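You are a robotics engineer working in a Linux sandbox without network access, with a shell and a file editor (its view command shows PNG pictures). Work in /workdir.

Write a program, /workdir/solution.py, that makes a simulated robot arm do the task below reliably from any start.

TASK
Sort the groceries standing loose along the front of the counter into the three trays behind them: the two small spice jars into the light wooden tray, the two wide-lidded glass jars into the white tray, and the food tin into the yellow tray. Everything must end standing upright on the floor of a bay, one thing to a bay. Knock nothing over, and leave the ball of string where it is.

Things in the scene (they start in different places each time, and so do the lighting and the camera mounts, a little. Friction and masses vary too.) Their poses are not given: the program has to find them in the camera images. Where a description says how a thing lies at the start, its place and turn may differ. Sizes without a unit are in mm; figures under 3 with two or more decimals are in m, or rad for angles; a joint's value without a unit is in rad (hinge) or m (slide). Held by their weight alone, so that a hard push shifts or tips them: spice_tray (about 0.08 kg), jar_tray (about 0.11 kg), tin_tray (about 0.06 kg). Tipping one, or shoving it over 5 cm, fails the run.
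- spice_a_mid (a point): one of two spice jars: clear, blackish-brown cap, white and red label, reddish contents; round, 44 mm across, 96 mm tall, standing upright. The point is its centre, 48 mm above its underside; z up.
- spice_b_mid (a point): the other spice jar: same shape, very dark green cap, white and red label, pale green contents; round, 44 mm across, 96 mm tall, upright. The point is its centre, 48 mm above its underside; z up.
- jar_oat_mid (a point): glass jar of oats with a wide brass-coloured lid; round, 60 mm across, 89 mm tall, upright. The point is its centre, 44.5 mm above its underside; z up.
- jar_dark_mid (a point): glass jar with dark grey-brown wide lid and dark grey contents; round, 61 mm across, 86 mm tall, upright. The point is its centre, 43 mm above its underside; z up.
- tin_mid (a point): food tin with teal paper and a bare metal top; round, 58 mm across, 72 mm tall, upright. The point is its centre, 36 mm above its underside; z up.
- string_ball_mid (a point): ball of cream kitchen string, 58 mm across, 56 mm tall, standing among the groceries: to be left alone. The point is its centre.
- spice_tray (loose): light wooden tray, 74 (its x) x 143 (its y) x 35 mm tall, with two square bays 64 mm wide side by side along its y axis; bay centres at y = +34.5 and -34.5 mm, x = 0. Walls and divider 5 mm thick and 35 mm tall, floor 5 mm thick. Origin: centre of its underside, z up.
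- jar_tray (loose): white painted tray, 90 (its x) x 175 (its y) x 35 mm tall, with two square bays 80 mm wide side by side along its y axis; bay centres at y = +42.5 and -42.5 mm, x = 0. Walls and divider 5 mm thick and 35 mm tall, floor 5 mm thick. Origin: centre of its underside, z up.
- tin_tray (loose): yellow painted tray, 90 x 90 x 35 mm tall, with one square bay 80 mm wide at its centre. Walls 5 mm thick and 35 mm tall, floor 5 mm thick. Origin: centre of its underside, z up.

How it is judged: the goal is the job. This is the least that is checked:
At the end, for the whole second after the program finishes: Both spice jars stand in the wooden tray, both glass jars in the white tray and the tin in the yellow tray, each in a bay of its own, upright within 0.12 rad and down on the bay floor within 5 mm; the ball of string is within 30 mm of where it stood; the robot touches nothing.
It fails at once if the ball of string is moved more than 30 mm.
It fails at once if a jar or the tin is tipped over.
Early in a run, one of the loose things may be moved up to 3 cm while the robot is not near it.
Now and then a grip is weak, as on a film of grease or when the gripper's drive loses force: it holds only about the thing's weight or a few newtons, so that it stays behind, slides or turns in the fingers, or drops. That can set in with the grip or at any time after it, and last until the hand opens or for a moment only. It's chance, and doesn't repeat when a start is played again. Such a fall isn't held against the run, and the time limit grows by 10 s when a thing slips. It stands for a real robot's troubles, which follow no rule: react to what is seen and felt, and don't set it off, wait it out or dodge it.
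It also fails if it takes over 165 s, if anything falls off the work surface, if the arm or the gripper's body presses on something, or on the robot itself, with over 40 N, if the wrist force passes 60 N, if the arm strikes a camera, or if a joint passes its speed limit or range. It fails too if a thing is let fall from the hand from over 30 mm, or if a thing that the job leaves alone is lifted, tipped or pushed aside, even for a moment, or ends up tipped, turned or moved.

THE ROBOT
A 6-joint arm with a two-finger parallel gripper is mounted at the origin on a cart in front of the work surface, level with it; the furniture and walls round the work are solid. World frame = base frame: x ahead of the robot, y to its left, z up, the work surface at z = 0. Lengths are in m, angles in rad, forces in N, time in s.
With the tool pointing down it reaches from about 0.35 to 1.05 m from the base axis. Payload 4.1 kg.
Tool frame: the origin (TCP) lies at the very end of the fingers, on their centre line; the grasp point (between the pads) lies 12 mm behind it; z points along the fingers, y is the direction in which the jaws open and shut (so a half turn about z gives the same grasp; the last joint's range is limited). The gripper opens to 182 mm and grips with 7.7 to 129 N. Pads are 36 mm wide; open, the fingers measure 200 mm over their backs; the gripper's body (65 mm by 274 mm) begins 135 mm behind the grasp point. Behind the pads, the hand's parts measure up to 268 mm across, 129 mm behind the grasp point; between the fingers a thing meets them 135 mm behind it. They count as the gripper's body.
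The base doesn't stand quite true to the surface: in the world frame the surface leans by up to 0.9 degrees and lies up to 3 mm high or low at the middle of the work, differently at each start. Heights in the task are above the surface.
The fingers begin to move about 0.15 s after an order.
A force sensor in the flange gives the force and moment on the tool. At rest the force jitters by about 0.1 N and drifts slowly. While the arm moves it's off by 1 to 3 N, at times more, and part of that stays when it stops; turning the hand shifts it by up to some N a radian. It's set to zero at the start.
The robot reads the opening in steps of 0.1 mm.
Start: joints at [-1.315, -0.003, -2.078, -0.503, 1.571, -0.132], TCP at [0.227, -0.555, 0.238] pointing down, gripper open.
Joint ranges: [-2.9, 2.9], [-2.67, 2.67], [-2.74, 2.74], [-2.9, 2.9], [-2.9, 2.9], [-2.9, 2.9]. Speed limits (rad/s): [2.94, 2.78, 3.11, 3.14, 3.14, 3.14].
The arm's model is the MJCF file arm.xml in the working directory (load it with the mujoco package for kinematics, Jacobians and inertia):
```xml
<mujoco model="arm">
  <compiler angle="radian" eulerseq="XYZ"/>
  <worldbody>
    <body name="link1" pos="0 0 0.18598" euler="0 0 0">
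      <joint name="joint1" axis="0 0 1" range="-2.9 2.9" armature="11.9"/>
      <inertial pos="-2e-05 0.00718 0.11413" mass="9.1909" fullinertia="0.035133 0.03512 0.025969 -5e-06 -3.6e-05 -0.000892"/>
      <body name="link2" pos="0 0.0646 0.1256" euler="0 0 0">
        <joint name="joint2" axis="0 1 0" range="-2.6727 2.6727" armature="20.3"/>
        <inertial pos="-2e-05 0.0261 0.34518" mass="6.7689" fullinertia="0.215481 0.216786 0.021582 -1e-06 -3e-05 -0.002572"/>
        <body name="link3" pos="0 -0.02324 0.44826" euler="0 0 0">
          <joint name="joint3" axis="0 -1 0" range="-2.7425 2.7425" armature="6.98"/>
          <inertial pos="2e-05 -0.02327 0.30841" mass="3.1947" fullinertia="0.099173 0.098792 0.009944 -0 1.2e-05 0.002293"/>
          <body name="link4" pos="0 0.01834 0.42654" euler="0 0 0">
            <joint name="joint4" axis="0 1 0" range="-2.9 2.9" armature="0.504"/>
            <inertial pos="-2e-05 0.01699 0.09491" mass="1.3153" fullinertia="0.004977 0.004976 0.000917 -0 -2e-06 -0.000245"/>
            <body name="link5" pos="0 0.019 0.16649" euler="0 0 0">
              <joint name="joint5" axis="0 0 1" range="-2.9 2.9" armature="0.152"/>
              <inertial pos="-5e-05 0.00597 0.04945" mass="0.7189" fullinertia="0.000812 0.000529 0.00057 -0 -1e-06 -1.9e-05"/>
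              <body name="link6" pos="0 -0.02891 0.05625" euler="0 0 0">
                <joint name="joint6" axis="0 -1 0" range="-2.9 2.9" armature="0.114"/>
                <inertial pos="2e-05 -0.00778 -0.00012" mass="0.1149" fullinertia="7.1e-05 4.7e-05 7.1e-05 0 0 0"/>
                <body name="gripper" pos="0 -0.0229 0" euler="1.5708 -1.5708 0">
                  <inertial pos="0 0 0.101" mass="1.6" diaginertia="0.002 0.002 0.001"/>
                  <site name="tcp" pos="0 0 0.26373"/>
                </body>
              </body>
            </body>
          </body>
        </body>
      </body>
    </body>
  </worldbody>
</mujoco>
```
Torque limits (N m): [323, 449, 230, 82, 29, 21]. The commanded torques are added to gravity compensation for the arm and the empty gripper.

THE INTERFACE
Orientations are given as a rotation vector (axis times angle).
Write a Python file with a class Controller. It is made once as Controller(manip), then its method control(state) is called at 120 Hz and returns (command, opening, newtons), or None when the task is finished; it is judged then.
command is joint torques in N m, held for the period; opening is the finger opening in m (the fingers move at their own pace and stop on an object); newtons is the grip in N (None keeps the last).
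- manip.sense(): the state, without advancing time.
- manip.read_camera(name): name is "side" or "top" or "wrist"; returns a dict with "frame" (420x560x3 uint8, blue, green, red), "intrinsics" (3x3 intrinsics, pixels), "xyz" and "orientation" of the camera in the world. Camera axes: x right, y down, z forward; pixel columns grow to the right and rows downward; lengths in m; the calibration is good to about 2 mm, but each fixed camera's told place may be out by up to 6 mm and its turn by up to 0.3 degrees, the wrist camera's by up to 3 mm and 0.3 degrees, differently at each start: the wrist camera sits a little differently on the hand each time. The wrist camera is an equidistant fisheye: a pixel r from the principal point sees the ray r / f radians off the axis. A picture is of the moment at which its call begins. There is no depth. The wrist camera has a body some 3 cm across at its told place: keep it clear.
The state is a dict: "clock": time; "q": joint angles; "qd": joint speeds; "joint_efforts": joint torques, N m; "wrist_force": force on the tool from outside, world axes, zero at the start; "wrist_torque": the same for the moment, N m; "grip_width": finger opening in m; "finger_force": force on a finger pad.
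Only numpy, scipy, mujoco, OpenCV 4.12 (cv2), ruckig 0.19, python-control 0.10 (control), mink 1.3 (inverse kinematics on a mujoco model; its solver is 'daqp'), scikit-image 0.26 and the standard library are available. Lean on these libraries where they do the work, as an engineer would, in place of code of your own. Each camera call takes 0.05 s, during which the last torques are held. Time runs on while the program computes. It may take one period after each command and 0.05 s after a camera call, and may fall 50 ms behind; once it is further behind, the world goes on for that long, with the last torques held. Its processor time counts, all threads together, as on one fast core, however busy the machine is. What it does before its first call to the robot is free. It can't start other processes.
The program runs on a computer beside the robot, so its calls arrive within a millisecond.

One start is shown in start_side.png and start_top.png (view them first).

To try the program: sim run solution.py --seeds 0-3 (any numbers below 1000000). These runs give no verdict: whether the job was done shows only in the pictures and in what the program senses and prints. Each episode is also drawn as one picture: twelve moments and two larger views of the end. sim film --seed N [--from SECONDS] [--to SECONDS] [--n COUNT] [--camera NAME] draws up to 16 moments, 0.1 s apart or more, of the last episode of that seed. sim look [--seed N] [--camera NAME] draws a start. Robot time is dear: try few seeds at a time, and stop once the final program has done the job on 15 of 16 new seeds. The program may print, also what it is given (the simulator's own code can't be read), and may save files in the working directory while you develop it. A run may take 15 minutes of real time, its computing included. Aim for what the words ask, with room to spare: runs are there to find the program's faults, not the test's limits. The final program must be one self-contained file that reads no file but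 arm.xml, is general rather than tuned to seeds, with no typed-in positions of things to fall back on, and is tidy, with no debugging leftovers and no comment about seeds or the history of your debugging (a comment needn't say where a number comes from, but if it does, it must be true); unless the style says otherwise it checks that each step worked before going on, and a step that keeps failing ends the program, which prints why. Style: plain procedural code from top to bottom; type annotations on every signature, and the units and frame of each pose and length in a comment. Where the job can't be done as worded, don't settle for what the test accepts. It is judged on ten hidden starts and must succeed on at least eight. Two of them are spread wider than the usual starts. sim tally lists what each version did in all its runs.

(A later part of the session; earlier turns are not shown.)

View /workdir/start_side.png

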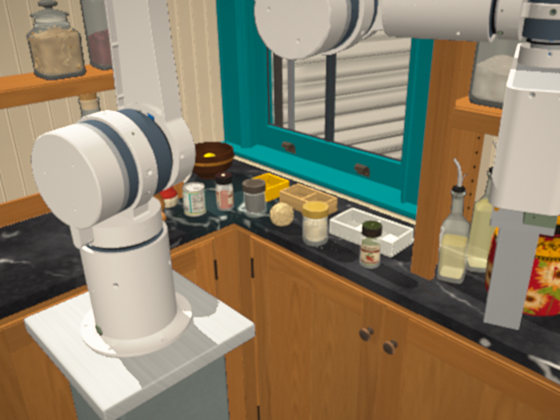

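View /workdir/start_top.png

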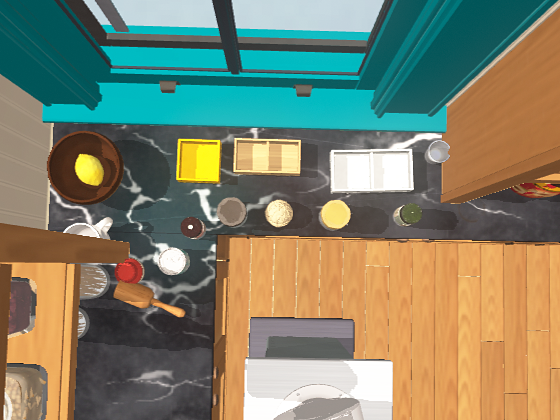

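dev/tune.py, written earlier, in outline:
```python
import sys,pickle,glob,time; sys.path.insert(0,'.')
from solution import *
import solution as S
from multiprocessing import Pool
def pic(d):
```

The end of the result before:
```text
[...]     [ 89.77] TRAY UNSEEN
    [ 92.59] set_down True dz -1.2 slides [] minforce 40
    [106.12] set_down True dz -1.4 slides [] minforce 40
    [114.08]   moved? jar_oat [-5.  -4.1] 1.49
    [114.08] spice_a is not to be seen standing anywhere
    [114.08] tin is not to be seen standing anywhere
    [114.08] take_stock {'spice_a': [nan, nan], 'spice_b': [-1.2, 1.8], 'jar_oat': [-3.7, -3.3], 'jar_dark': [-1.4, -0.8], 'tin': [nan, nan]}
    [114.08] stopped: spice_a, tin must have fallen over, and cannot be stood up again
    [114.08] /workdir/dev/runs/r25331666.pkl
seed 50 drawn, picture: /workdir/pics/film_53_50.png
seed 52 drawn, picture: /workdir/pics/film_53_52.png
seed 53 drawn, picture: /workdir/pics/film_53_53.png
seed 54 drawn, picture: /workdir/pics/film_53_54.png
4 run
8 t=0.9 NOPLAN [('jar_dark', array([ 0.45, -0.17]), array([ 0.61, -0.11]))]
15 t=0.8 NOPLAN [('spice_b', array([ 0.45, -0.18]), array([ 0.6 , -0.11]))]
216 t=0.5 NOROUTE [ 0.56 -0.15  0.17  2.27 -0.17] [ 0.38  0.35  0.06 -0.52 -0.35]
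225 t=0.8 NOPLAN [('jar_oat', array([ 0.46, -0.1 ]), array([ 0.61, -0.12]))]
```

```bash
cd /workdir; python - <<'E'
import cv2,glob,numpy as np,pickle,sys
sys.path.insert(0,'dev')
from tune import pic
ims=[]
for f in ('r25327954','r25251679','r25221427','r25331666'):
    G=pickle.load(open(f'dev/runs/{f}.pkl','rb')); e=[e for e in G['ev'] if e[0]=='take_stock'][1]
    P=[pic(x[1]) for x in G['pics'] if e[1]<x[0]<=e[2]]; ims.append(np.hstack([p.frame[20:280] for p in P[1:3]]))
cv2.imwrite('/workdir/dev/m0.png',cv2.resize(np.vstack(ims),None,fx=1.5,fy=1.5))
E
```

View /workdir/dev/m0.png

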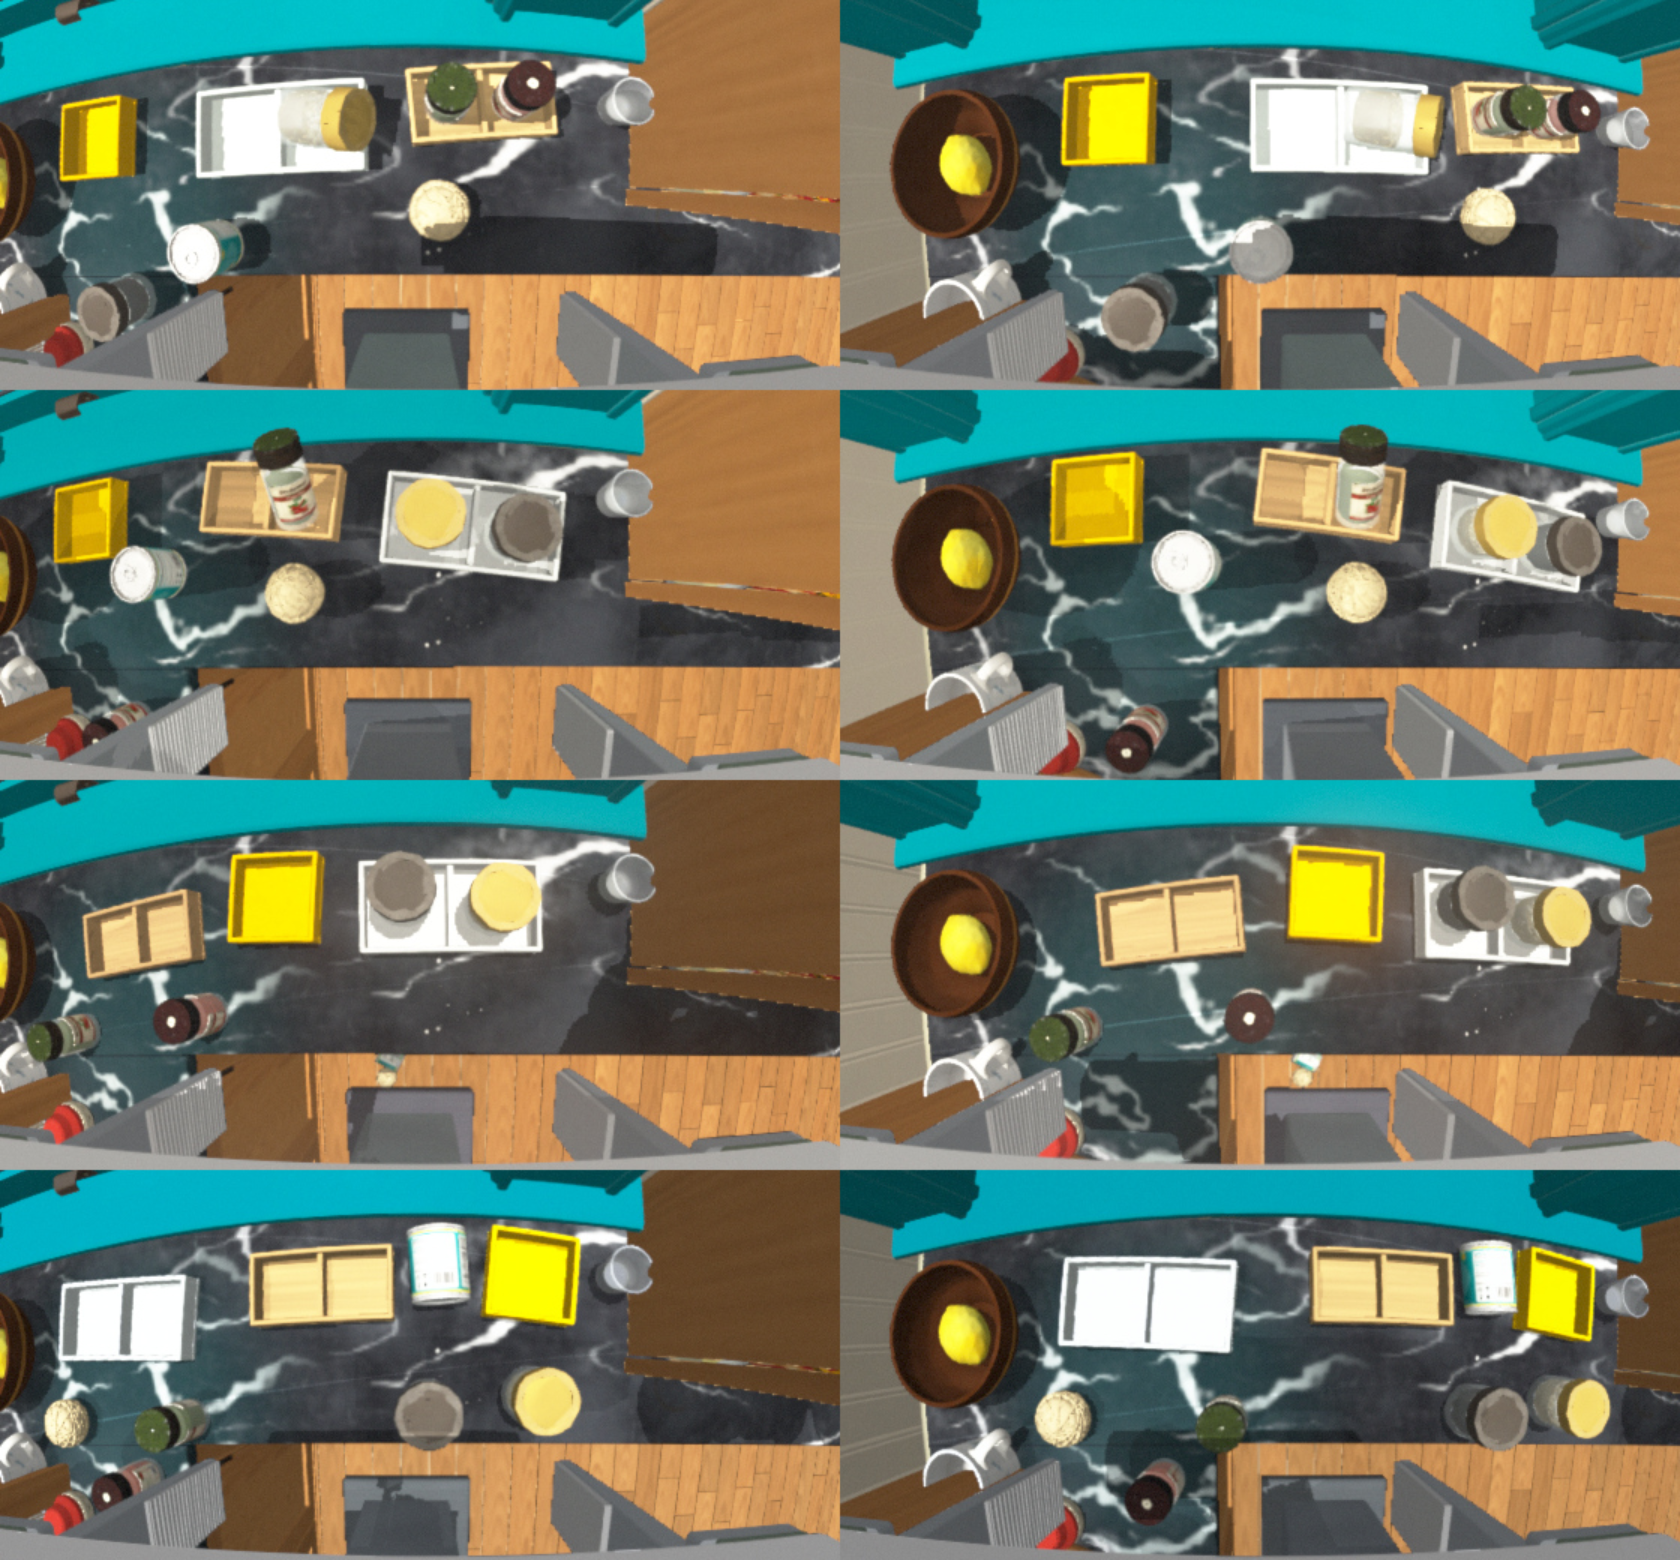

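```bash
cd /workdir; python - <<'E'
import pickle,glob,numpy as np
D={}
for f in sorted(glob.glob('dev/old/*.pkl'))[8:]:
    G=pickle.load(open(f,'rb'))
    for n,t0,t1,a in G['ev']:
        if n=='grasp':
            s=[x for x in G['sg'] if x[1]==a[0] and x[0]<=t0+.01][-1]; D.setdefault(a[0],[]).append(s[3][0] if s[3] else 0)
for n in D: print(n,len(D[n]),np.sort(D[n])[:5].round(2))
E
cat solution.py
```

```text
spice_a 20 [1.59 1.61 1.62 1.64 1.64]
spice_b 22 [1.53 1.57 1.58 1.59 1.6 ]
jar_dark 20 [1.71 1.71 1.72 1.72 1.72]
jar_oat 19 [1.72 1.78 1.79 1.79 1.79]
tin 17 [1.68 1.72 1.78 1.79 1.79]
"""Sort the groceries on the counter into their trays.

The wrist camera surveys the counter. Then, for one grocery after another, the
program picks a hand attitude that clears the kitchen, grasps, carries, sets down
by touch and checks the result.

Units are m, rad, N and s. "World" is the robot's base frame, "tool" the TCP frame.
A hand pose is [x, y, z, yaw, tilt]: the grasp point in the world, the heading of
the tool's x axis (the camera's side), and the turn about the level jaw axis.
"""
from collections.abc import Callable, Generator, Iterable
from dataclasses import dataclass, field, replace
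from itertools import product
from typing import Any

import cv2
import mink
import mujoco
import numpy as np
import ruckig
from numpy.typing import ArrayLike
from scipy.interpolate import CubicSpline
from scipy.optimize import least_squares, linear_sum_assignment, minimize
from scipy.spatial.transform import Rotation
from skimage.feature import peak_local_max

Array = np.ndarray
Steps = Generator[Array, None, Any]  # yields the joint torques of each control period

# ---------------------------------------------------------------- constants

PERIOD = 1 / 120  # s
BANDWIDTH = 28.0  # rad/s, of the joint servo
DRY_FRICTION = np.array([28.0, 22.0, 18.0, 5.5, 2.0, 1.1])  # N m
VISCOUS_FRICTION = np.array([34.0, 30.0, 16.0, 2.3, 1.1, 0.5])  # N m s/rad
JOINT_SPEED = 1.6  # rad/s
# rad; joint 3 is bounded so that the wrist stays clear of the shoulder
JOINT_LOW = np.array([-2.75, -2.5, -2.66, -2.75, 0.45, -2.8])
JOINT_HIGH = np.array([2.75, 2.5, -0.3, 2.75, 2.69, 2.8])
JOINT_RESERVE = 0.05  # rad, left by a plan for later corrections
POSE_METRIC = np.array([1.0, 1.0, 1.0, 0.2, 0.3])  # m of path per m or rad of hand pose

GRASP_DEPTH = 0.012  # m, grasp point behind the TCP
PAD_HALF = 0.018  # m, along tool x
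FINGER_THICKNESS = 0.011  # m, along tool y
FINGER_LENGTH = 0.139  # m, along tool z
BODY_HALF = np.array([0.0325, 0.137, 0.057])  # m, tool axes
GRIP = 40.0  # N
WIDE_OPEN = 0.18  # m, opening at which the fingers hide least
GRASP_PLAY = 0.011  # m, between each pad and the grocery before closing
RELEASE_PLAY = 0.006  # m, the same after letting go
TIP_HEIGHT = 0.043  # m, lowest finger corner above the held grocery's underside
HOVER = 0.17  # m, world z of the grasp point at which the fingers clear all groceries
CARRY_GAP = 0.02  # m, between a carried grocery and what passes beneath it

TRAY_HEIGHT = 0.035  # m
TRAY_WALL = 0.005  # m, thickness of walls and floor
AREA = np.array([[0.24, -0.30], [0.68, 0.48]])  # m, world xy corners of the searched counter
COUNTER_CORNER = np.array([0.42, 0.23])  # m, world xy; below both values there is no counter
SILL_X = 0.642  # m, world x of the window sill's front edge, which overhangs the counter
OPEN_SPACE = np.array([[0.46, 0.08], [0.55, 0.08]])  # m, world xy of spots where the hand can turn freely
SURVEY_POSES = np.array([  # hand poses; the differing yaws reveal the camera's mounting error
    [0.42, -0.05, 0.27, -1.1, 0.0],
    [0.44, -0.02, 0.27, 0.0, 0.0],
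    [0.44, 0.20, 0.27, 0.0, 0.0],
    [0.37, 0.23, 0.27, 1.2, 0.0]])

# The fixed kitchen, as keep-out boxes: lowest and highest corner, m, world.
FURNITURE = {
    "cabinet": ((0.495, -0.95, 0.0), (0.80, -0.262, 1.0)),
    "right_casing": ((0.678, -0.30, 0.0), (0.80, -0.098, 1.0)),
    "left_casing": ((0.678, 0.485, 0.0), (0.80, 0.65, 1.0)),
    "window": ((0.732, -0.30, 0.0), (0.85, 0.65, 1.0)),
    "sill": ((SILL_X, -0.30, 0.0), (0.80, 0.65, 0.055)),
    "post": ((0.348, 0.413, 0.0), (0.402, 0.65, 1.0)),
    "shelves": ((-0.30, 0.418, 0.27), (0.36, 0.65, 1.0)),
    "under_shelves": ((0.10, 0.46, 0.0), (0.36, 0.65, 0.27))}
# Its fixed ornaments, as keep-out cylinders: world x, y, radius, height, m.
ORNAMENTS = {
    "bowl": (0.552, 0.505, 0.083, 0.08),
    "mug": (0.415, 0.49, 0.058, 0.09),
    "red_pot": (0.335, 0.405, 0.033, 0.065),
    "scoop": (0.28, 0.40, 0.045, 0.035),
    "tumbler": (0.602, -0.243, 0.027, 0.07)}
# m, the clearance the hand would like to keep; "room" is the share of it that a pose has
WANTED_FROM_FURNITURE, WANTED_FROM_THINGS, WANTED_FROM_LOW_THINGS = 0.03, 0.015, 0.007
LEAST_ROOM = 0.2

IN_SIGHT = 0.72  # least share of an outline that must be unhidden
SHIFT = 0.04  # m, how far from its last known place a thing is looked for
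TRIES = 5  # per grocery


class Failure(Exception):
    """The job cannot go on; the message says why."""


# ---------------------------------------------------------------- records

@dataclass(eq=False)
class Thing:
    name: str
    half: tuple[float, float]  # m, half size along its own x and y
    height: float  # m
    rim: float  # m, radius of a round thing's outline from above; 0 for a tray
    rim_height: float  # m, of that outline above the underside
    skirt: float  # m, from that outline down to the lower edge of the lid or wall
    colour: tuple[tuple[float, float], ...]  # bounds of log(R/G), log(G/B), brightness of its top
    bays: tuple[float, ...] = ()  # m, bay centres along a tray's own y
    tray: str = ""  # where a grocery belongs
    xy: Array = field(default_factory=lambda: np.full(2, np.nan))  # m, world; NaN if unknown
    yaw: float = 0.0  # rad, world
    tries: int = 0


@dataclass
class Picture:
    frame: Array
    intrinsics: Array  # pixels
    position: Array  # m, camera in the world
    rotation: Array  # camera axes in the world
    tcp: Array  # m, world
    tool: Array  # tool axes in the world
    opening: float  # m
    solids: list[Array]  # m, world, hull points of the groceries, which may hide a tray's rim


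@dataclass
class View:
    """A picture redrawn on a level plane; rows run along world x, columns along world y."""
    corner: Array  # m, world xy of cell (0, 0)
    step: float  # m per cell
    edges: Array  # two channels: direction and strength of the edges
    colour: Array  # how well each cell has the wanted colour, 0 to 1
    visible: Array  # 0 where hidden or outside the picture, else 1


@dataclass
class Sighting:
    score: float
    point: Array  # m, world, centre of the thing's top outline
    yaw: float  # rad, world


@dataclass
class Grip:
    """A grocery's top as the wrist camera saw it when the fingers had closed."""
    thing: Thing
    picture: Picture
    top: Array  # m, world, centre of the top at that moment
    points: Array  # m, world xy of points on the top
    pattern: Array  # the edges seen at those points
    looked: float  # s, clock at the last look
    slide: float = 0.0  # m, how far the grocery has sunk in the fingers
    pictures: list[Picture] = field(default_factory=list)  # taken while holding it


@dataclass
class Plan:
    thing: Thing
    pick: Array  # hand pose with the grocery standing where it is
    place: Array  # hand pose with the grocery standing in its bay
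    bay: int


@dataclass
class Robot:
    manip: Any
    things: dict[str, Thing]
    arm: mujoco.MjData
    ik: mink.Configuration
    cell: mujoco.MjData  # the arm among the obstacles
    wanted: Array  # m, wanted clearance from each geom of the cell
    state: dict[str, Any] = field(default_factory=dict)
    joints: Array = field(default_factory=lambda: np.zeros(6))  # rad, commanded
    pose: Array = field(default_factory=lambda: np.zeros(5))  # commanded hand pose
    integral: Array = field(default_factory=lambda: np.zeros(6))  # N m
    opening: float = WIDE_OPEN  # m, commanded
    surface: Array = field(default_factory=lambda: np.zeros(3))  # world z at mid-area, m; slopes in x, y
    mount: Array = field(default_factory=lambda: np.zeros(6))  # camera's error in its own axes: m, rad


def list_things() -> dict[str, Thing]:
    """The trays, the groceries and the ball of string, not yet located."""
    white = ((-0.07, 0.095), (-0.08, 0.12), (100, 300))
    wood = ((-0.04, 0.42), (0.17, 0.62), (60, 300))
    yellow = ((-0.08, 0.45), (1.0, 9.0), (70, 300))
    brown = ((0.13, 0.8), (-0.15, 0.25), (0, 125))
    green = ((-0.3, 0.07), (0.12, 1.0), (0, 135))
    brass = ((-0.05, 0.3), (0.42, 1.0), (60, 300))
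    grey = ((0.02, 0.23), (0.045, 0.24), (30, 195))
    cream = ((-0.02, 0.19), (0.11, 0.42), (95, 300))
    things = [
        Thing("spice_tray", (0.037, 0.0715), TRAY_HEIGHT, 0.0, TRAY_HEIGHT, TRAY_HEIGHT, wood, (-0.0345, 0.0345)),
        Thing("jar_tray", (0.045, 0.0875), TRAY_HEIGHT, 0.0, TRAY_HEIGHT, TRAY_HEIGHT, white, (-0.0425, 0.0425)),
        Thing("tin_tray", (0.045, 0.045), TRAY_HEIGHT, 0.0, TRAY_HEIGHT, TRAY_HEIGHT, yellow, (0.0,)),
        Thing("spice_a", (0.022, 0.022), 0.096, 0.0203, 0.095, 0.023, brown, tray="spice_tray"),
        Thing("spice_b", (0.022, 0.022), 0.096, 0.0203, 0.095, 0.023, green, tray="spice_tray"),
        Thing("jar_oat", (0.030, 0.030), 0.089, 0.0292, 0.088, 0.018, brass, tray="jar_tray"),
        Thing("jar_dark", (0.0305, 0.0305), 0.086, 0.0295, 0.085, 0.016, grey, tray="jar_tray"),
        Thing("tin", (0.029, 0.029), 0.072, 0.0285, 0.072, 0.072, white, tray="tin_tray"),
        Thing("string_ball", (0.029, 0.029), 0.056, 0.029, 0.028, 0.0, cream)]
    return {thing.name: thing for thing in things}


# ---------------------------------------------------------------- geometry

def turn(yaw: float) -> Array:
    """Rotation matrix in the plane; yaw in rad."""
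    return np.array([[np.cos(yaw), -np.sin(yaw)], [np.sin(yaw), np.cos(yaw)]])


def corners(low: ArrayLike, high: ArrayLike) -> Array:
    """The eight corners (m) of the box between two opposite corners (m), in their frame."""
    return np.array(list(product(*zip(low, high))))


def tool_frame(pose: Array) -> tuple[Array, Array]:
    """TCP (m) and tool axes in the world for a hand pose."""
    cy, sy, ct, st = np.cos(pose[3]), np.sin(pose[3]), np.cos(pose[4]), np.sin(pose[4])
    axes = np.array([[cy * ct, sy, cy * st], [sy * ct, -cy, sy * st], [st, 0.0, -ct]])
    return pose[:3] + GRASP_DEPTH * axes[:, 2], axes


def measured_tool(bot: Robot) -> tuple[Array, Array]:
    """TCP (m) and tool axes in the world from the joint readings."""
    bot.arm.qpos[:] = bot.state["q"]
    mujoco.mj_kinematics(bot.arm.model, bot.arm)
    return bot.arm.site_xpos[0].copy(), bot.arm.site_xmat[0].reshape(3, 3).copy()


def at_height(pose: Array, z: float) -> Array:
    """The hand pose moved to world height z (m)."""
    return np.r_[pose[:2], z, pose[3:]]


def lookout(pose: Array) -> Array:
    """The hand pose above a grasp or release pose from which the camera sees the grocery whole."""
    back = 0.1 * np.tan(max(0.0, pose[4] - 0.2))  # m
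    return at_height(pose, HOVER) - np.r_[turn(pose[3]) @ (back, 0.0), 0.0, 0.0, 0.0]


def surface_height(surface: Array, xy: Array) -> float:
    """World z (m) of the counter at world xy (m)."""
    return float(surface[0] + surface[1:] @ (xy - AREA.mean(axis=0)))


def bay_centre(tray: Thing, bay: int) -> Array:
    """World xy (m) of a bay's centre."""
    return tray.xy + turn(tray.yaw) @ (0.0, tray.bays[bay])


def bay_play(thing: Thing, tray: Thing) -> float:
    """The gap (m) on each side of a round thing in the middle of a bay."""
    return tray.half[0] - TRAY_WALL - thing.half[0]


def bay_of(thing: Thing, tray: Thing, slack: float = 0.004) -> int | None:
    """The bay of the tray that a round thing stands in, if any, allowing an error of slack (m)."""
    for bay in range(len(tray.bays)):
        if np.abs((thing.xy - bay_centre(tray, bay)) @ turn(tray.yaw)).max() < bay_play(thing, tray) + slack:
            return bay
    return None


def bay_target(thing: Thing, tray: Thing, bay: int) -> Array:
    """World xy (m) for a grocery in a bay: its centre, or further forward where the sill overhangs."""
    centre = bay_centre(tray, bay)
    forward = np.clip(centre[0] + thing.half[0] + 0.007 - SILL_X, 0.0, bay_play(thing, tray) - 0.003)
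    return centre - turn(tray.yaw) @ (forward, 0.0)


def located(thing: Thing) -> bool:
    """Whether the thing's place is known."""
    return not np.isnan(thing.xy[0])


def neighbours(bot: Robot, thing: Thing) -> list[Thing]:
    """The other round things whose places are known."""
    return [other for other in bot.things.values() if other.rim and other is not thing and located(other)]


def floor_under(bot: Robot, thing: Thing) -> float:
    """Height (m) of a thing's underside above the counter."""
    in_tray = not thing.bays and any(bay_of(thing, tray) is not None for tray in bot.things.values())
    return TRAY_WALL if in_tray else 0.0


def underside(bot: Robot, thing: Thing) -> float:
    """World z (m) of a standing thing's underside."""
    return surface_height(bot.surface, thing.xy) + floor_under(bot, thing)


def unsorted(bot: Robot) -> list[Thing]:
    """The standing groceries that are not in a bay of their tray."""
    return [thing for thing in bot.things.values()
            if thing.tray and located(thing) and bay_of(thing, bot.things[thing.tray]) is None]


# ---------------------------------------------------------------- vision

def take_picture(bot: Robot, held: Thing | None = None) -> Picture:
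    """A wrist picture, its camera pose corrected for the mounting error."""
    bot.state = bot.manip.sense()
    shot = bot.manip.read_camera("wrist")
    told = Rotation.from_rotvec(shot["orientation"])
    tcp, axes = measured_tool(bot)
    bot.state = bot.manip.sense()
    solids = []
    for thing in bot.things.values():
        if thing is held:
            xy, levels = (tcp - GRASP_DEPTH * axes[:, 2])[:2], tcp[2] - TIP_HEIGHT + np.array([-0.005, thing.height])
        elif thing.tray and located(thing):
            xy, levels = thing.xy, underside(bot, thing) + np.array([0.03, thing.height])
        else:
            continue
        ring = xy + outline(thing)[0][::10] * thing.half[0] / thing.rim
        solids.append(np.vstack([np.c_[ring, np.full(len(ring), z)] for z in levels]))
    return Picture(shot["frame"], shot["intrinsics"], shot["xyz"] + told.apply(bot.mount[:3]),
                   (told * Rotation.from_rotvec(bot.mount[3:])).as_matrix(),
                   tcp, axes, bot.state["grip_width"], solids)


def project(picture: Picture, points: Array) -> Array:
    """Fisheye pixels (column, row) of world points (m)."""
    local = (points - picture.position) @ picture.rotation
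    off_axis = np.hypot(local[..., :1], local[..., 1:2]) + 1e-9
    angle = np.arctan2(off_axis, local[..., 2:])
    return local[..., :2] * (angle / off_axis * picture.intrinsics[0, 0]) + picture.intrinsics[:2, 2]


def unhidden(picture: Picture, thing: Thing, z: float) -> Array:
    """Mask of the pixels in which the thing's top, at world height z (m), can be seen."""
    boxes = [corners((0.0, y, -0.2), (BODY_HALF[0] - 0.004, y + 0.03, -FINGER_LENGTH))  # m, tool frame
             for y in np.arange(-0.15, 0.149, 0.03)]
    if z < picture.tcp[2]:
< truncated lines 342-847 >
...  """Move along hand poses (m/s, m/s^2); return False if a blow or stop() cut the move short."""
    distance = np.r_[0, np.cumsum(np.linalg.norm(np.diff(poses, axis=0) * POSE_METRIC, axis=1))]
    if distance[-1] < 1e-4:
        return True
    joints = solve_joints(bot, poses)
    if joints is None:
        raise Failure("the arm cannot reach along its path")
    path, hand = CubicSpline(distance, joints), CubicSpline(distance, poses)
    request, profile, planner = ruckig.InputParameter(1), ruckig.Trajectory(1), ruckig.Ruckig(1)
    request.target_position = [distance[-1]]
    request.max_velocity = [min(speed, JOINT_SPEED / np.abs(path(distance, 1)).max())]
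    request.max_acceleration, request.max_jerk = [acceleration], [8 * acceleration]
    planner.calculate(request, profile)

    yield servo(bot, bot.joints, np.zeros(6), np.zeros(6))
    began, usual_force, finished = bot.state["clock"], bot.state["wrist_force"].copy(), True
    while True:
        elapsed = bot.state["clock"] - began
        (s,), (rate,), (change,) = profile.at_time(min(elapsed, profile.duration))
        bot.joints, bot.pose = path(s), hand(s)
        if elapsed >= profile.duration:
            return finished
        yield servo(bot, bot.joints, path(s, 1) * rate, path(s, 2) * rate ** 2 + path(s, 1) * change)
        usual_force += (bot.state["wrist_force"] - usual_force) * PERIOD / 0.5
        blow = np.linalg.norm(bot.state["wrist_force"] - usual_force) > 15.0
        if finished and (blow or (stop and stop())):
            began, elapsed = bot.state["clock"], min(bot.state["clock"] - began, profile.duration)
            request.current_position, request.current_velocity, _ = profile.at_time(elapsed)
            request.control_interface = ruckig.ControlInterface.Velocity
            request.max_acceleration, request.max_jerk = [2.0], [120.0]
            planner.calculate(request, profile)
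            finished = False


def move_vertically(bot: Robot, z: float, speed: float, stop: Callable[[], bool] | None = None) -> Steps:
    """Move the grasp point straight to world height z (m) at up to speed (m/s)."""
    return (yield from follow(bot, line(bot.pose, at_height(bot.pose, z)), speed, 0.7, stop))


def travel(bot: Robot, goal: Array) -> Steps:
    """Take the empty hand to a hand pose above the groceries, and come to rest."""
    opening = max(bot.opening, bot.state["grip_width"])
    legs = [route(bot, bot.pose, goal, opening)]
    if legs[0] is None:
        halfway = np.r_[OPEN_SPACE.mean(axis=0), 0.2, (bot.pose[3] + goal[3]) / 2, 0.0]
        legs = [route(bot, bot.pose, halfway, opening), route(bot, halfway, goal, opening)]
    if any(poses is None for poses in legs):
        raise Failure("there is no clear way for the hand")
    for poses in legs:
        if not (yield from follow(bot, poses, 0.35, 0.9)):
            raise Failure("the hand struck something on its way")
        yield from rest(bot)


def move_fingers(bot: Robot, opening: float) -> Steps:
    """Take the fingers gently to an opening (m), or onto what is between them."""
    bot.opening = bot.state["grip_width"]
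    while bot.opening != opening:
        stride = 0.07 * PERIOD  # m
        bot.opening = float(np.clip(opening, bot.opening - stride, bot.opening + stride))
        yield servo(bot, bot.joints, np.zeros(6), np.zeros(6))
    yield from hold(bot, 0.25)


def pressing(bot: Robot, newtons: float) -> Callable[[], bool]:
    """A test of whether the upward force on the hand has risen by newtons from now."""
    unloaded = bot.state["wrist_force"][2]
    return lambda: bot.state["wrist_force"][2] - unloaded > newtons


# ---------------------------------------------------------------- the job

def survey(bot: Robot) -> Steps:
    """Take pictures of the whole counter, beginning at the nearer end, and return them."""
    pictures = []
    for pose in SURVEY_POSES[::-1 if bot.pose[1] > AREA[:, 1].mean() else 1]:
        yield from travel(bot, pose)
        if bot.opening < WIDE_OPEN:
            bot.opening = WIDE_OPEN
            yield from hold(bot, 0.6)
            yield from rest(bot)
        pictures.append(take_picture(bot))
    return pictures


def find_everything(bot: Robot) -> Steps:
    """Locate all things and calibrate the camera and the counter."""
    for _ in range(2):
        pictures = yield from survey(bot)
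        for tray in bot.things.values():
            if tray.bays:
                search(bot, pictures, [tray])
        search(bot, pictures, [thing for thing in bot.things.values() if thing.rim])
        missing = [name for name, thing in bot.things.items() if not located(thing)]
        if not missing:
            calibrate(bot, pictures)
            return
    raise Failure(f"cannot find {', '.join(missing)}")


def take_stock(bot: Robot) -> Steps:
    """Survey again: update all places, and search for groceries that have left theirs."""
    pictures = yield from survey(bot)
    seen = track(bot, pictures, bot.things.values())
    gone = [thing for thing in bot.things.values() if thing.tray and thing not in seen]
    if gone:
        search(bot, pictures, gone)
        seen += track(bot, pictures, gone)
    for thing in gone:
        if thing not in seen:
            print(f"{thing.name} is not to be seen standing anywhere")
            thing.xy = np.full(2, np.nan)


def next_job(bot: Robot) -> Plan | None:
    """A plan for the next grocery that can be moved.

    Bays are filled from the right, where the corner leaves the fingers least choice.
    """
    def rank(thing: Thing) -> tuple[int, float]:
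        return thing.tries // 2, bay_centre(bot.things[thing.tray], choose_bay(bot, thing) or 0)[1]

    plans = (plan_transfer(bot, thing) for thing in sorted(unsorted(bot), key=rank))
    return next(filter(None, plans), None)


def line_up(bot: Robot, plan: Plan) -> Steps:
    """Look at the grocery from above until the picture agrees with the plan; return that plan or None."""
    thing = plan.thing
    for _ in range(3):
        bot.opening = 2 * (thing.half[0] + GRASP_PLAY)
        yield from travel(bot, lookout(plan.pick))
        loose = [other for other in bot.things.values() if not other.tray] + unsorted(bot)
        if thing not in track(bot, [take_picture(bot)], loose) or thing not in unsorted(bot):
            print(f"{thing.name} is not where it was")
            return None
        error = np.linalg.norm(thing.xy - plan.pick[:2])
        plan.pick[:2] = thing.xy
        plan.place[:2] = bay_target(thing, bot.things[thing.tray], plan.bay)
        descent = line(at_height(plan.pick, HOVER), plan.pick)
        if error < 0.005 and room(bot, descent, bot.opening, thing) >= LEAST_ROOM:
            return plan
        plan = plan_transfer(bot, thing)
        if plan is None:
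            break
    return None


def grasp(bot: Robot, thing: Thing, pick: Array) -> Steps:
    """Go down to the hand pose pick and close; return the grip, or None if it is not firm."""
    yield from follow(bot, line(bot.pose, at_height(pick, HOVER)), 0.1, 0.7)
    if not (yield from move_vertically(bot, pick[2], 0.1, pressing(bot, 7.0))):
        print(f"the fingers met something beside {thing.name}")
        yield from move_vertically(bot, HOVER, 0.1)
        return None
    yield from move_fingers(bot, 2 * thing.half[0] - 0.015)
    if abs(bot.state["grip_width"] - 2 * thing.half[0]) > 0.007 or bot.state["finger_force"] < GRIP / 2:
        print(f"the fingers did not close firmly on {thing.name}")
        return None
    yield from rest(bot)
    return note_grip(bot, thing)


def holding(bot: Robot, grip: Grip) -> bool:
    """Whether the grocery still keeps the fingers apart."""
    return bot.state["grip_width"] > 2 * grip.thing.half[0] - 0.012


def check_slide(bot: Robot, grip: Grip) -> float:
    """Look at the held grocery, and return how far (m) it has sunk in the fingers."""
    grip.pictures.append(take_picture(bot, grip.thing))
    grip.slide, grip.looked = slide_in_hand(grip, grip.pictures[-1]), bot.state["clock"]
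    return grip.slide


def slipping(bot: Robot, grip: Grip, allowed: float) -> Callable[[], bool]:
    """A test of whether the grocery is lost, or has sunk by more than allowed (m) from now.

    The torques are frozen during a camera call, so the servo is given time between looks.
    """
    limit = grip.slide + allowed
    return lambda: not holding(bot, grip) or (bot.state["clock"] > grip.looked + 0.17
                                              and check_slide(bot, grip) > limit)


def lift(bot: Robot, grip: Grip, z: float) -> Steps:
    """Raise the grasp point to world height z (m); return whether the grocery came along firmly."""
    sinking = slipping(bot, grip, 0.007)
    for height in (bot.pose[2] + 0.014, z):
        risen = yield from move_vertically(bot, height, 0.2,
                                           lambda: bot.state["finger_force"] < GRIP / 2 or sinking())
        yield from rest(bot)
        if check_slide(bot, grip) > 0.007 or not risen:
            print(f"{grip.thing.name} is slipping as it is lifted")
            return False
    return True


def carry(bot: Robot, grip: Grip, goal: Array, poses: Array | None = None) -> Steps:
    """Carry the grocery to above the hand pose goal, at first along poses; return whether it got there.

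    After a slip it stays where it is if it can be set down there, and else goes on higher.
    """
    for _ in range(4):
        poses = carry_route(bot, grip.thing, bot.pose, goal) if poses is None else poses
        if poses is None:
            return False
        poses[:, 2] = max(poses[0, 2] + grip.slide, bot.pose[2])
        sinking = slipping(bot, grip, CARRY_GAP - 0.007)
        arrived = ((yield from move_vertically(bot, poses[0, 2], 0.2, sinking))
                   and (yield from follow(bot, poses, 0.28, 0.8, sinking)))
        yield from rest(bot)
        check_slide(bot, grip)
        if arrived and holding(bot, grip):
            return True
        print(f"{grip.thing.name} has slipped or met something on the way")
        if not holding(bot, grip) or over_free_ground(bot, grip.thing):
            return False
        poses = None
    return False


def set_down(bot: Robot, grip: Grip) -> Steps:
    """Lower the grocery until it touches; return whether it is down on the ground, or has left the hand."""
    standing = underside(bot, replace(grip.thing, xy=bot.pose[:2])) + grip_height(bot.pose[4])  # m, world z
    touching = pressing(bot, 6.0)
    for z, speed in ((standing + grip.slide + 0.008, 0.08), (standing - 0.007, 0.015)):
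        while bot.pose[2] > z + 0.001 and holding(bot, grip) and not touching():
            yield from move_vertically(bot, z, speed, lambda: touching() or not holding(bot, grip))
            yield from hold(bot, 0.1)  # a real touch is still felt at a standstill
    yield from rest(bot)
    if not holding(bot, grip) or bot.pose[2] < standing + check_slide(bot, grip) + 0.012:
        return True
    yield from move_vertically(bot, bot.pose[2] + 0.005, 0.01)
    yield from rest(bot)
    return False


def deliver(bot: Robot, grip: Grip, plan: Plan, poses: Array) -> Steps:
    """Carry the lifted grocery along poses and stand it in its bay, or failing that somewhere safe."""
    thing, tray = grip.thing, bot.things[grip.thing.tray]
    arrived = yield from carry(bot, grip, plan.place, poses)
    if arrived:
        track(bot, grip.pictures, [tray], 0.006)  # pictures taken in motion are a few mm out
        plan.place[:2] = bay_target(thing, tray, plan.bay)
        if np.linalg.norm(plan.place[:2] - bot.pose[:2]) > 0.0015:
            arrived = yield from carry(bot, grip, plan.place)
    if not holding(bot, grip) or ((arrived or over_free_ground(bot, thing)) and (yield from set_down(bot, grip))):
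        return
    print(f"{thing.name} does not go into its bay and is taken back")
    arrived = yield from carry(bot, grip, plan.pick)
    if holding(bot, grip) and not ((arrived or over_free_ground(bot, thing)) and (yield from set_down(bot, grip))):
        raise Failure(f"{thing.name} cannot be set down anywhere")


def transfer(bot: Robot, plan: Plan) -> Steps:
    """Try once to move a grocery into its bay; return False if the scene needs a fresh look."""
    thing = plan.thing
    plan = yield from line_up(bot, plan)
    poses = plan and carry_route(bot, thing, plan.pick, plan.place)
    if poses is None:
        return False
    grip = yield from grasp(bot, thing, plan.pick)
    lifted = grip and (yield from lift(bot, grip, poses[0, 2]))
    if lifted:
        yield from deliver(bot, grip, plan, poses)
    elif grip and bot.pose[2] > plan.pick[2] + 0.002 and not (yield from set_down(bot, grip)):
        raise Failure(f"{thing.name} cannot be set down again")
    thing.xy = bot.pose[:2].copy()
    dropped = grip and not holding(bot, grip)

    yield from move_fingers(bot, 2 * (thing.half[0] + RELEASE_PLAY))
    yield from move_vertically(bot, max(HOVER, bot.pose[2]), 0.2)
    yield from travel(bot, lookout(bot.pose))
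    if dropped:
        print(f"{thing.name} has slipped out of the hand")
    seen = thing in track(bot, [take_picture(bot)], [thing])
    return seen and not dropped and not (lifted and thing in unsorted(bot))


def sort_groceries(bot: Robot) -> Steps:
    """The whole job."""
    tcp, axes = measured_tool(bot)
    bot.joints = bot.state["q"].copy()
    bot.pose = np.r_[tcp - GRASP_DEPTH * axes[:, 2], np.arctan2(axes[1, 0], axes[0, 0]), 0.0]
    yield from find_everything(bot)

    while unsorted(bot):
        plan = next_job(bot)
        if plan is None:
            raise Failure(f"there is no clear way to move {', '.join(thing.name for thing in unsorted(bot))}")
        if plan.thing.tries == TRIES:
            raise Failure(f"{plan.thing.name} is not in its bay after {TRIES} tries")
        plan.thing.tries += 1
        as_expected = yield from transfer(bot, plan)
        if not as_expected or not unsorted(bot):
            yield from take_stock(bot)

    fallen = [name for name, thing in bot.things.items() if not located(thing)]
    if fallen:
        raise Failure(f"{', '.join(fallen)} must have fallen over, and cannot be stood up again")
    print("all groceries stand in their bays")


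class Controller:
    def __init__(self, manip: Any) -> None:
        model = mujoco.MjModel.from_xml_path("arm.xml")
        model.opt.gravity[:] = 0  # the robot compensates gravity itself
        things = list_things()
        self.bot = Robot(manip, things, mujoco.MjData(model), mink.Configuration(model), *build_cell(things))
        self.job = sort_groceries(self.bot)

    def control(self, state: dict[str, Any]) -> tuple[Array, float, float] | None:
        self.bot.state = state
        try:
            return next(self.job), self.bot.opening, GRIP
        except StopIteration:
            return None
        except Failure as failure:
            print(f"stopped: {failure}")
            return None
```

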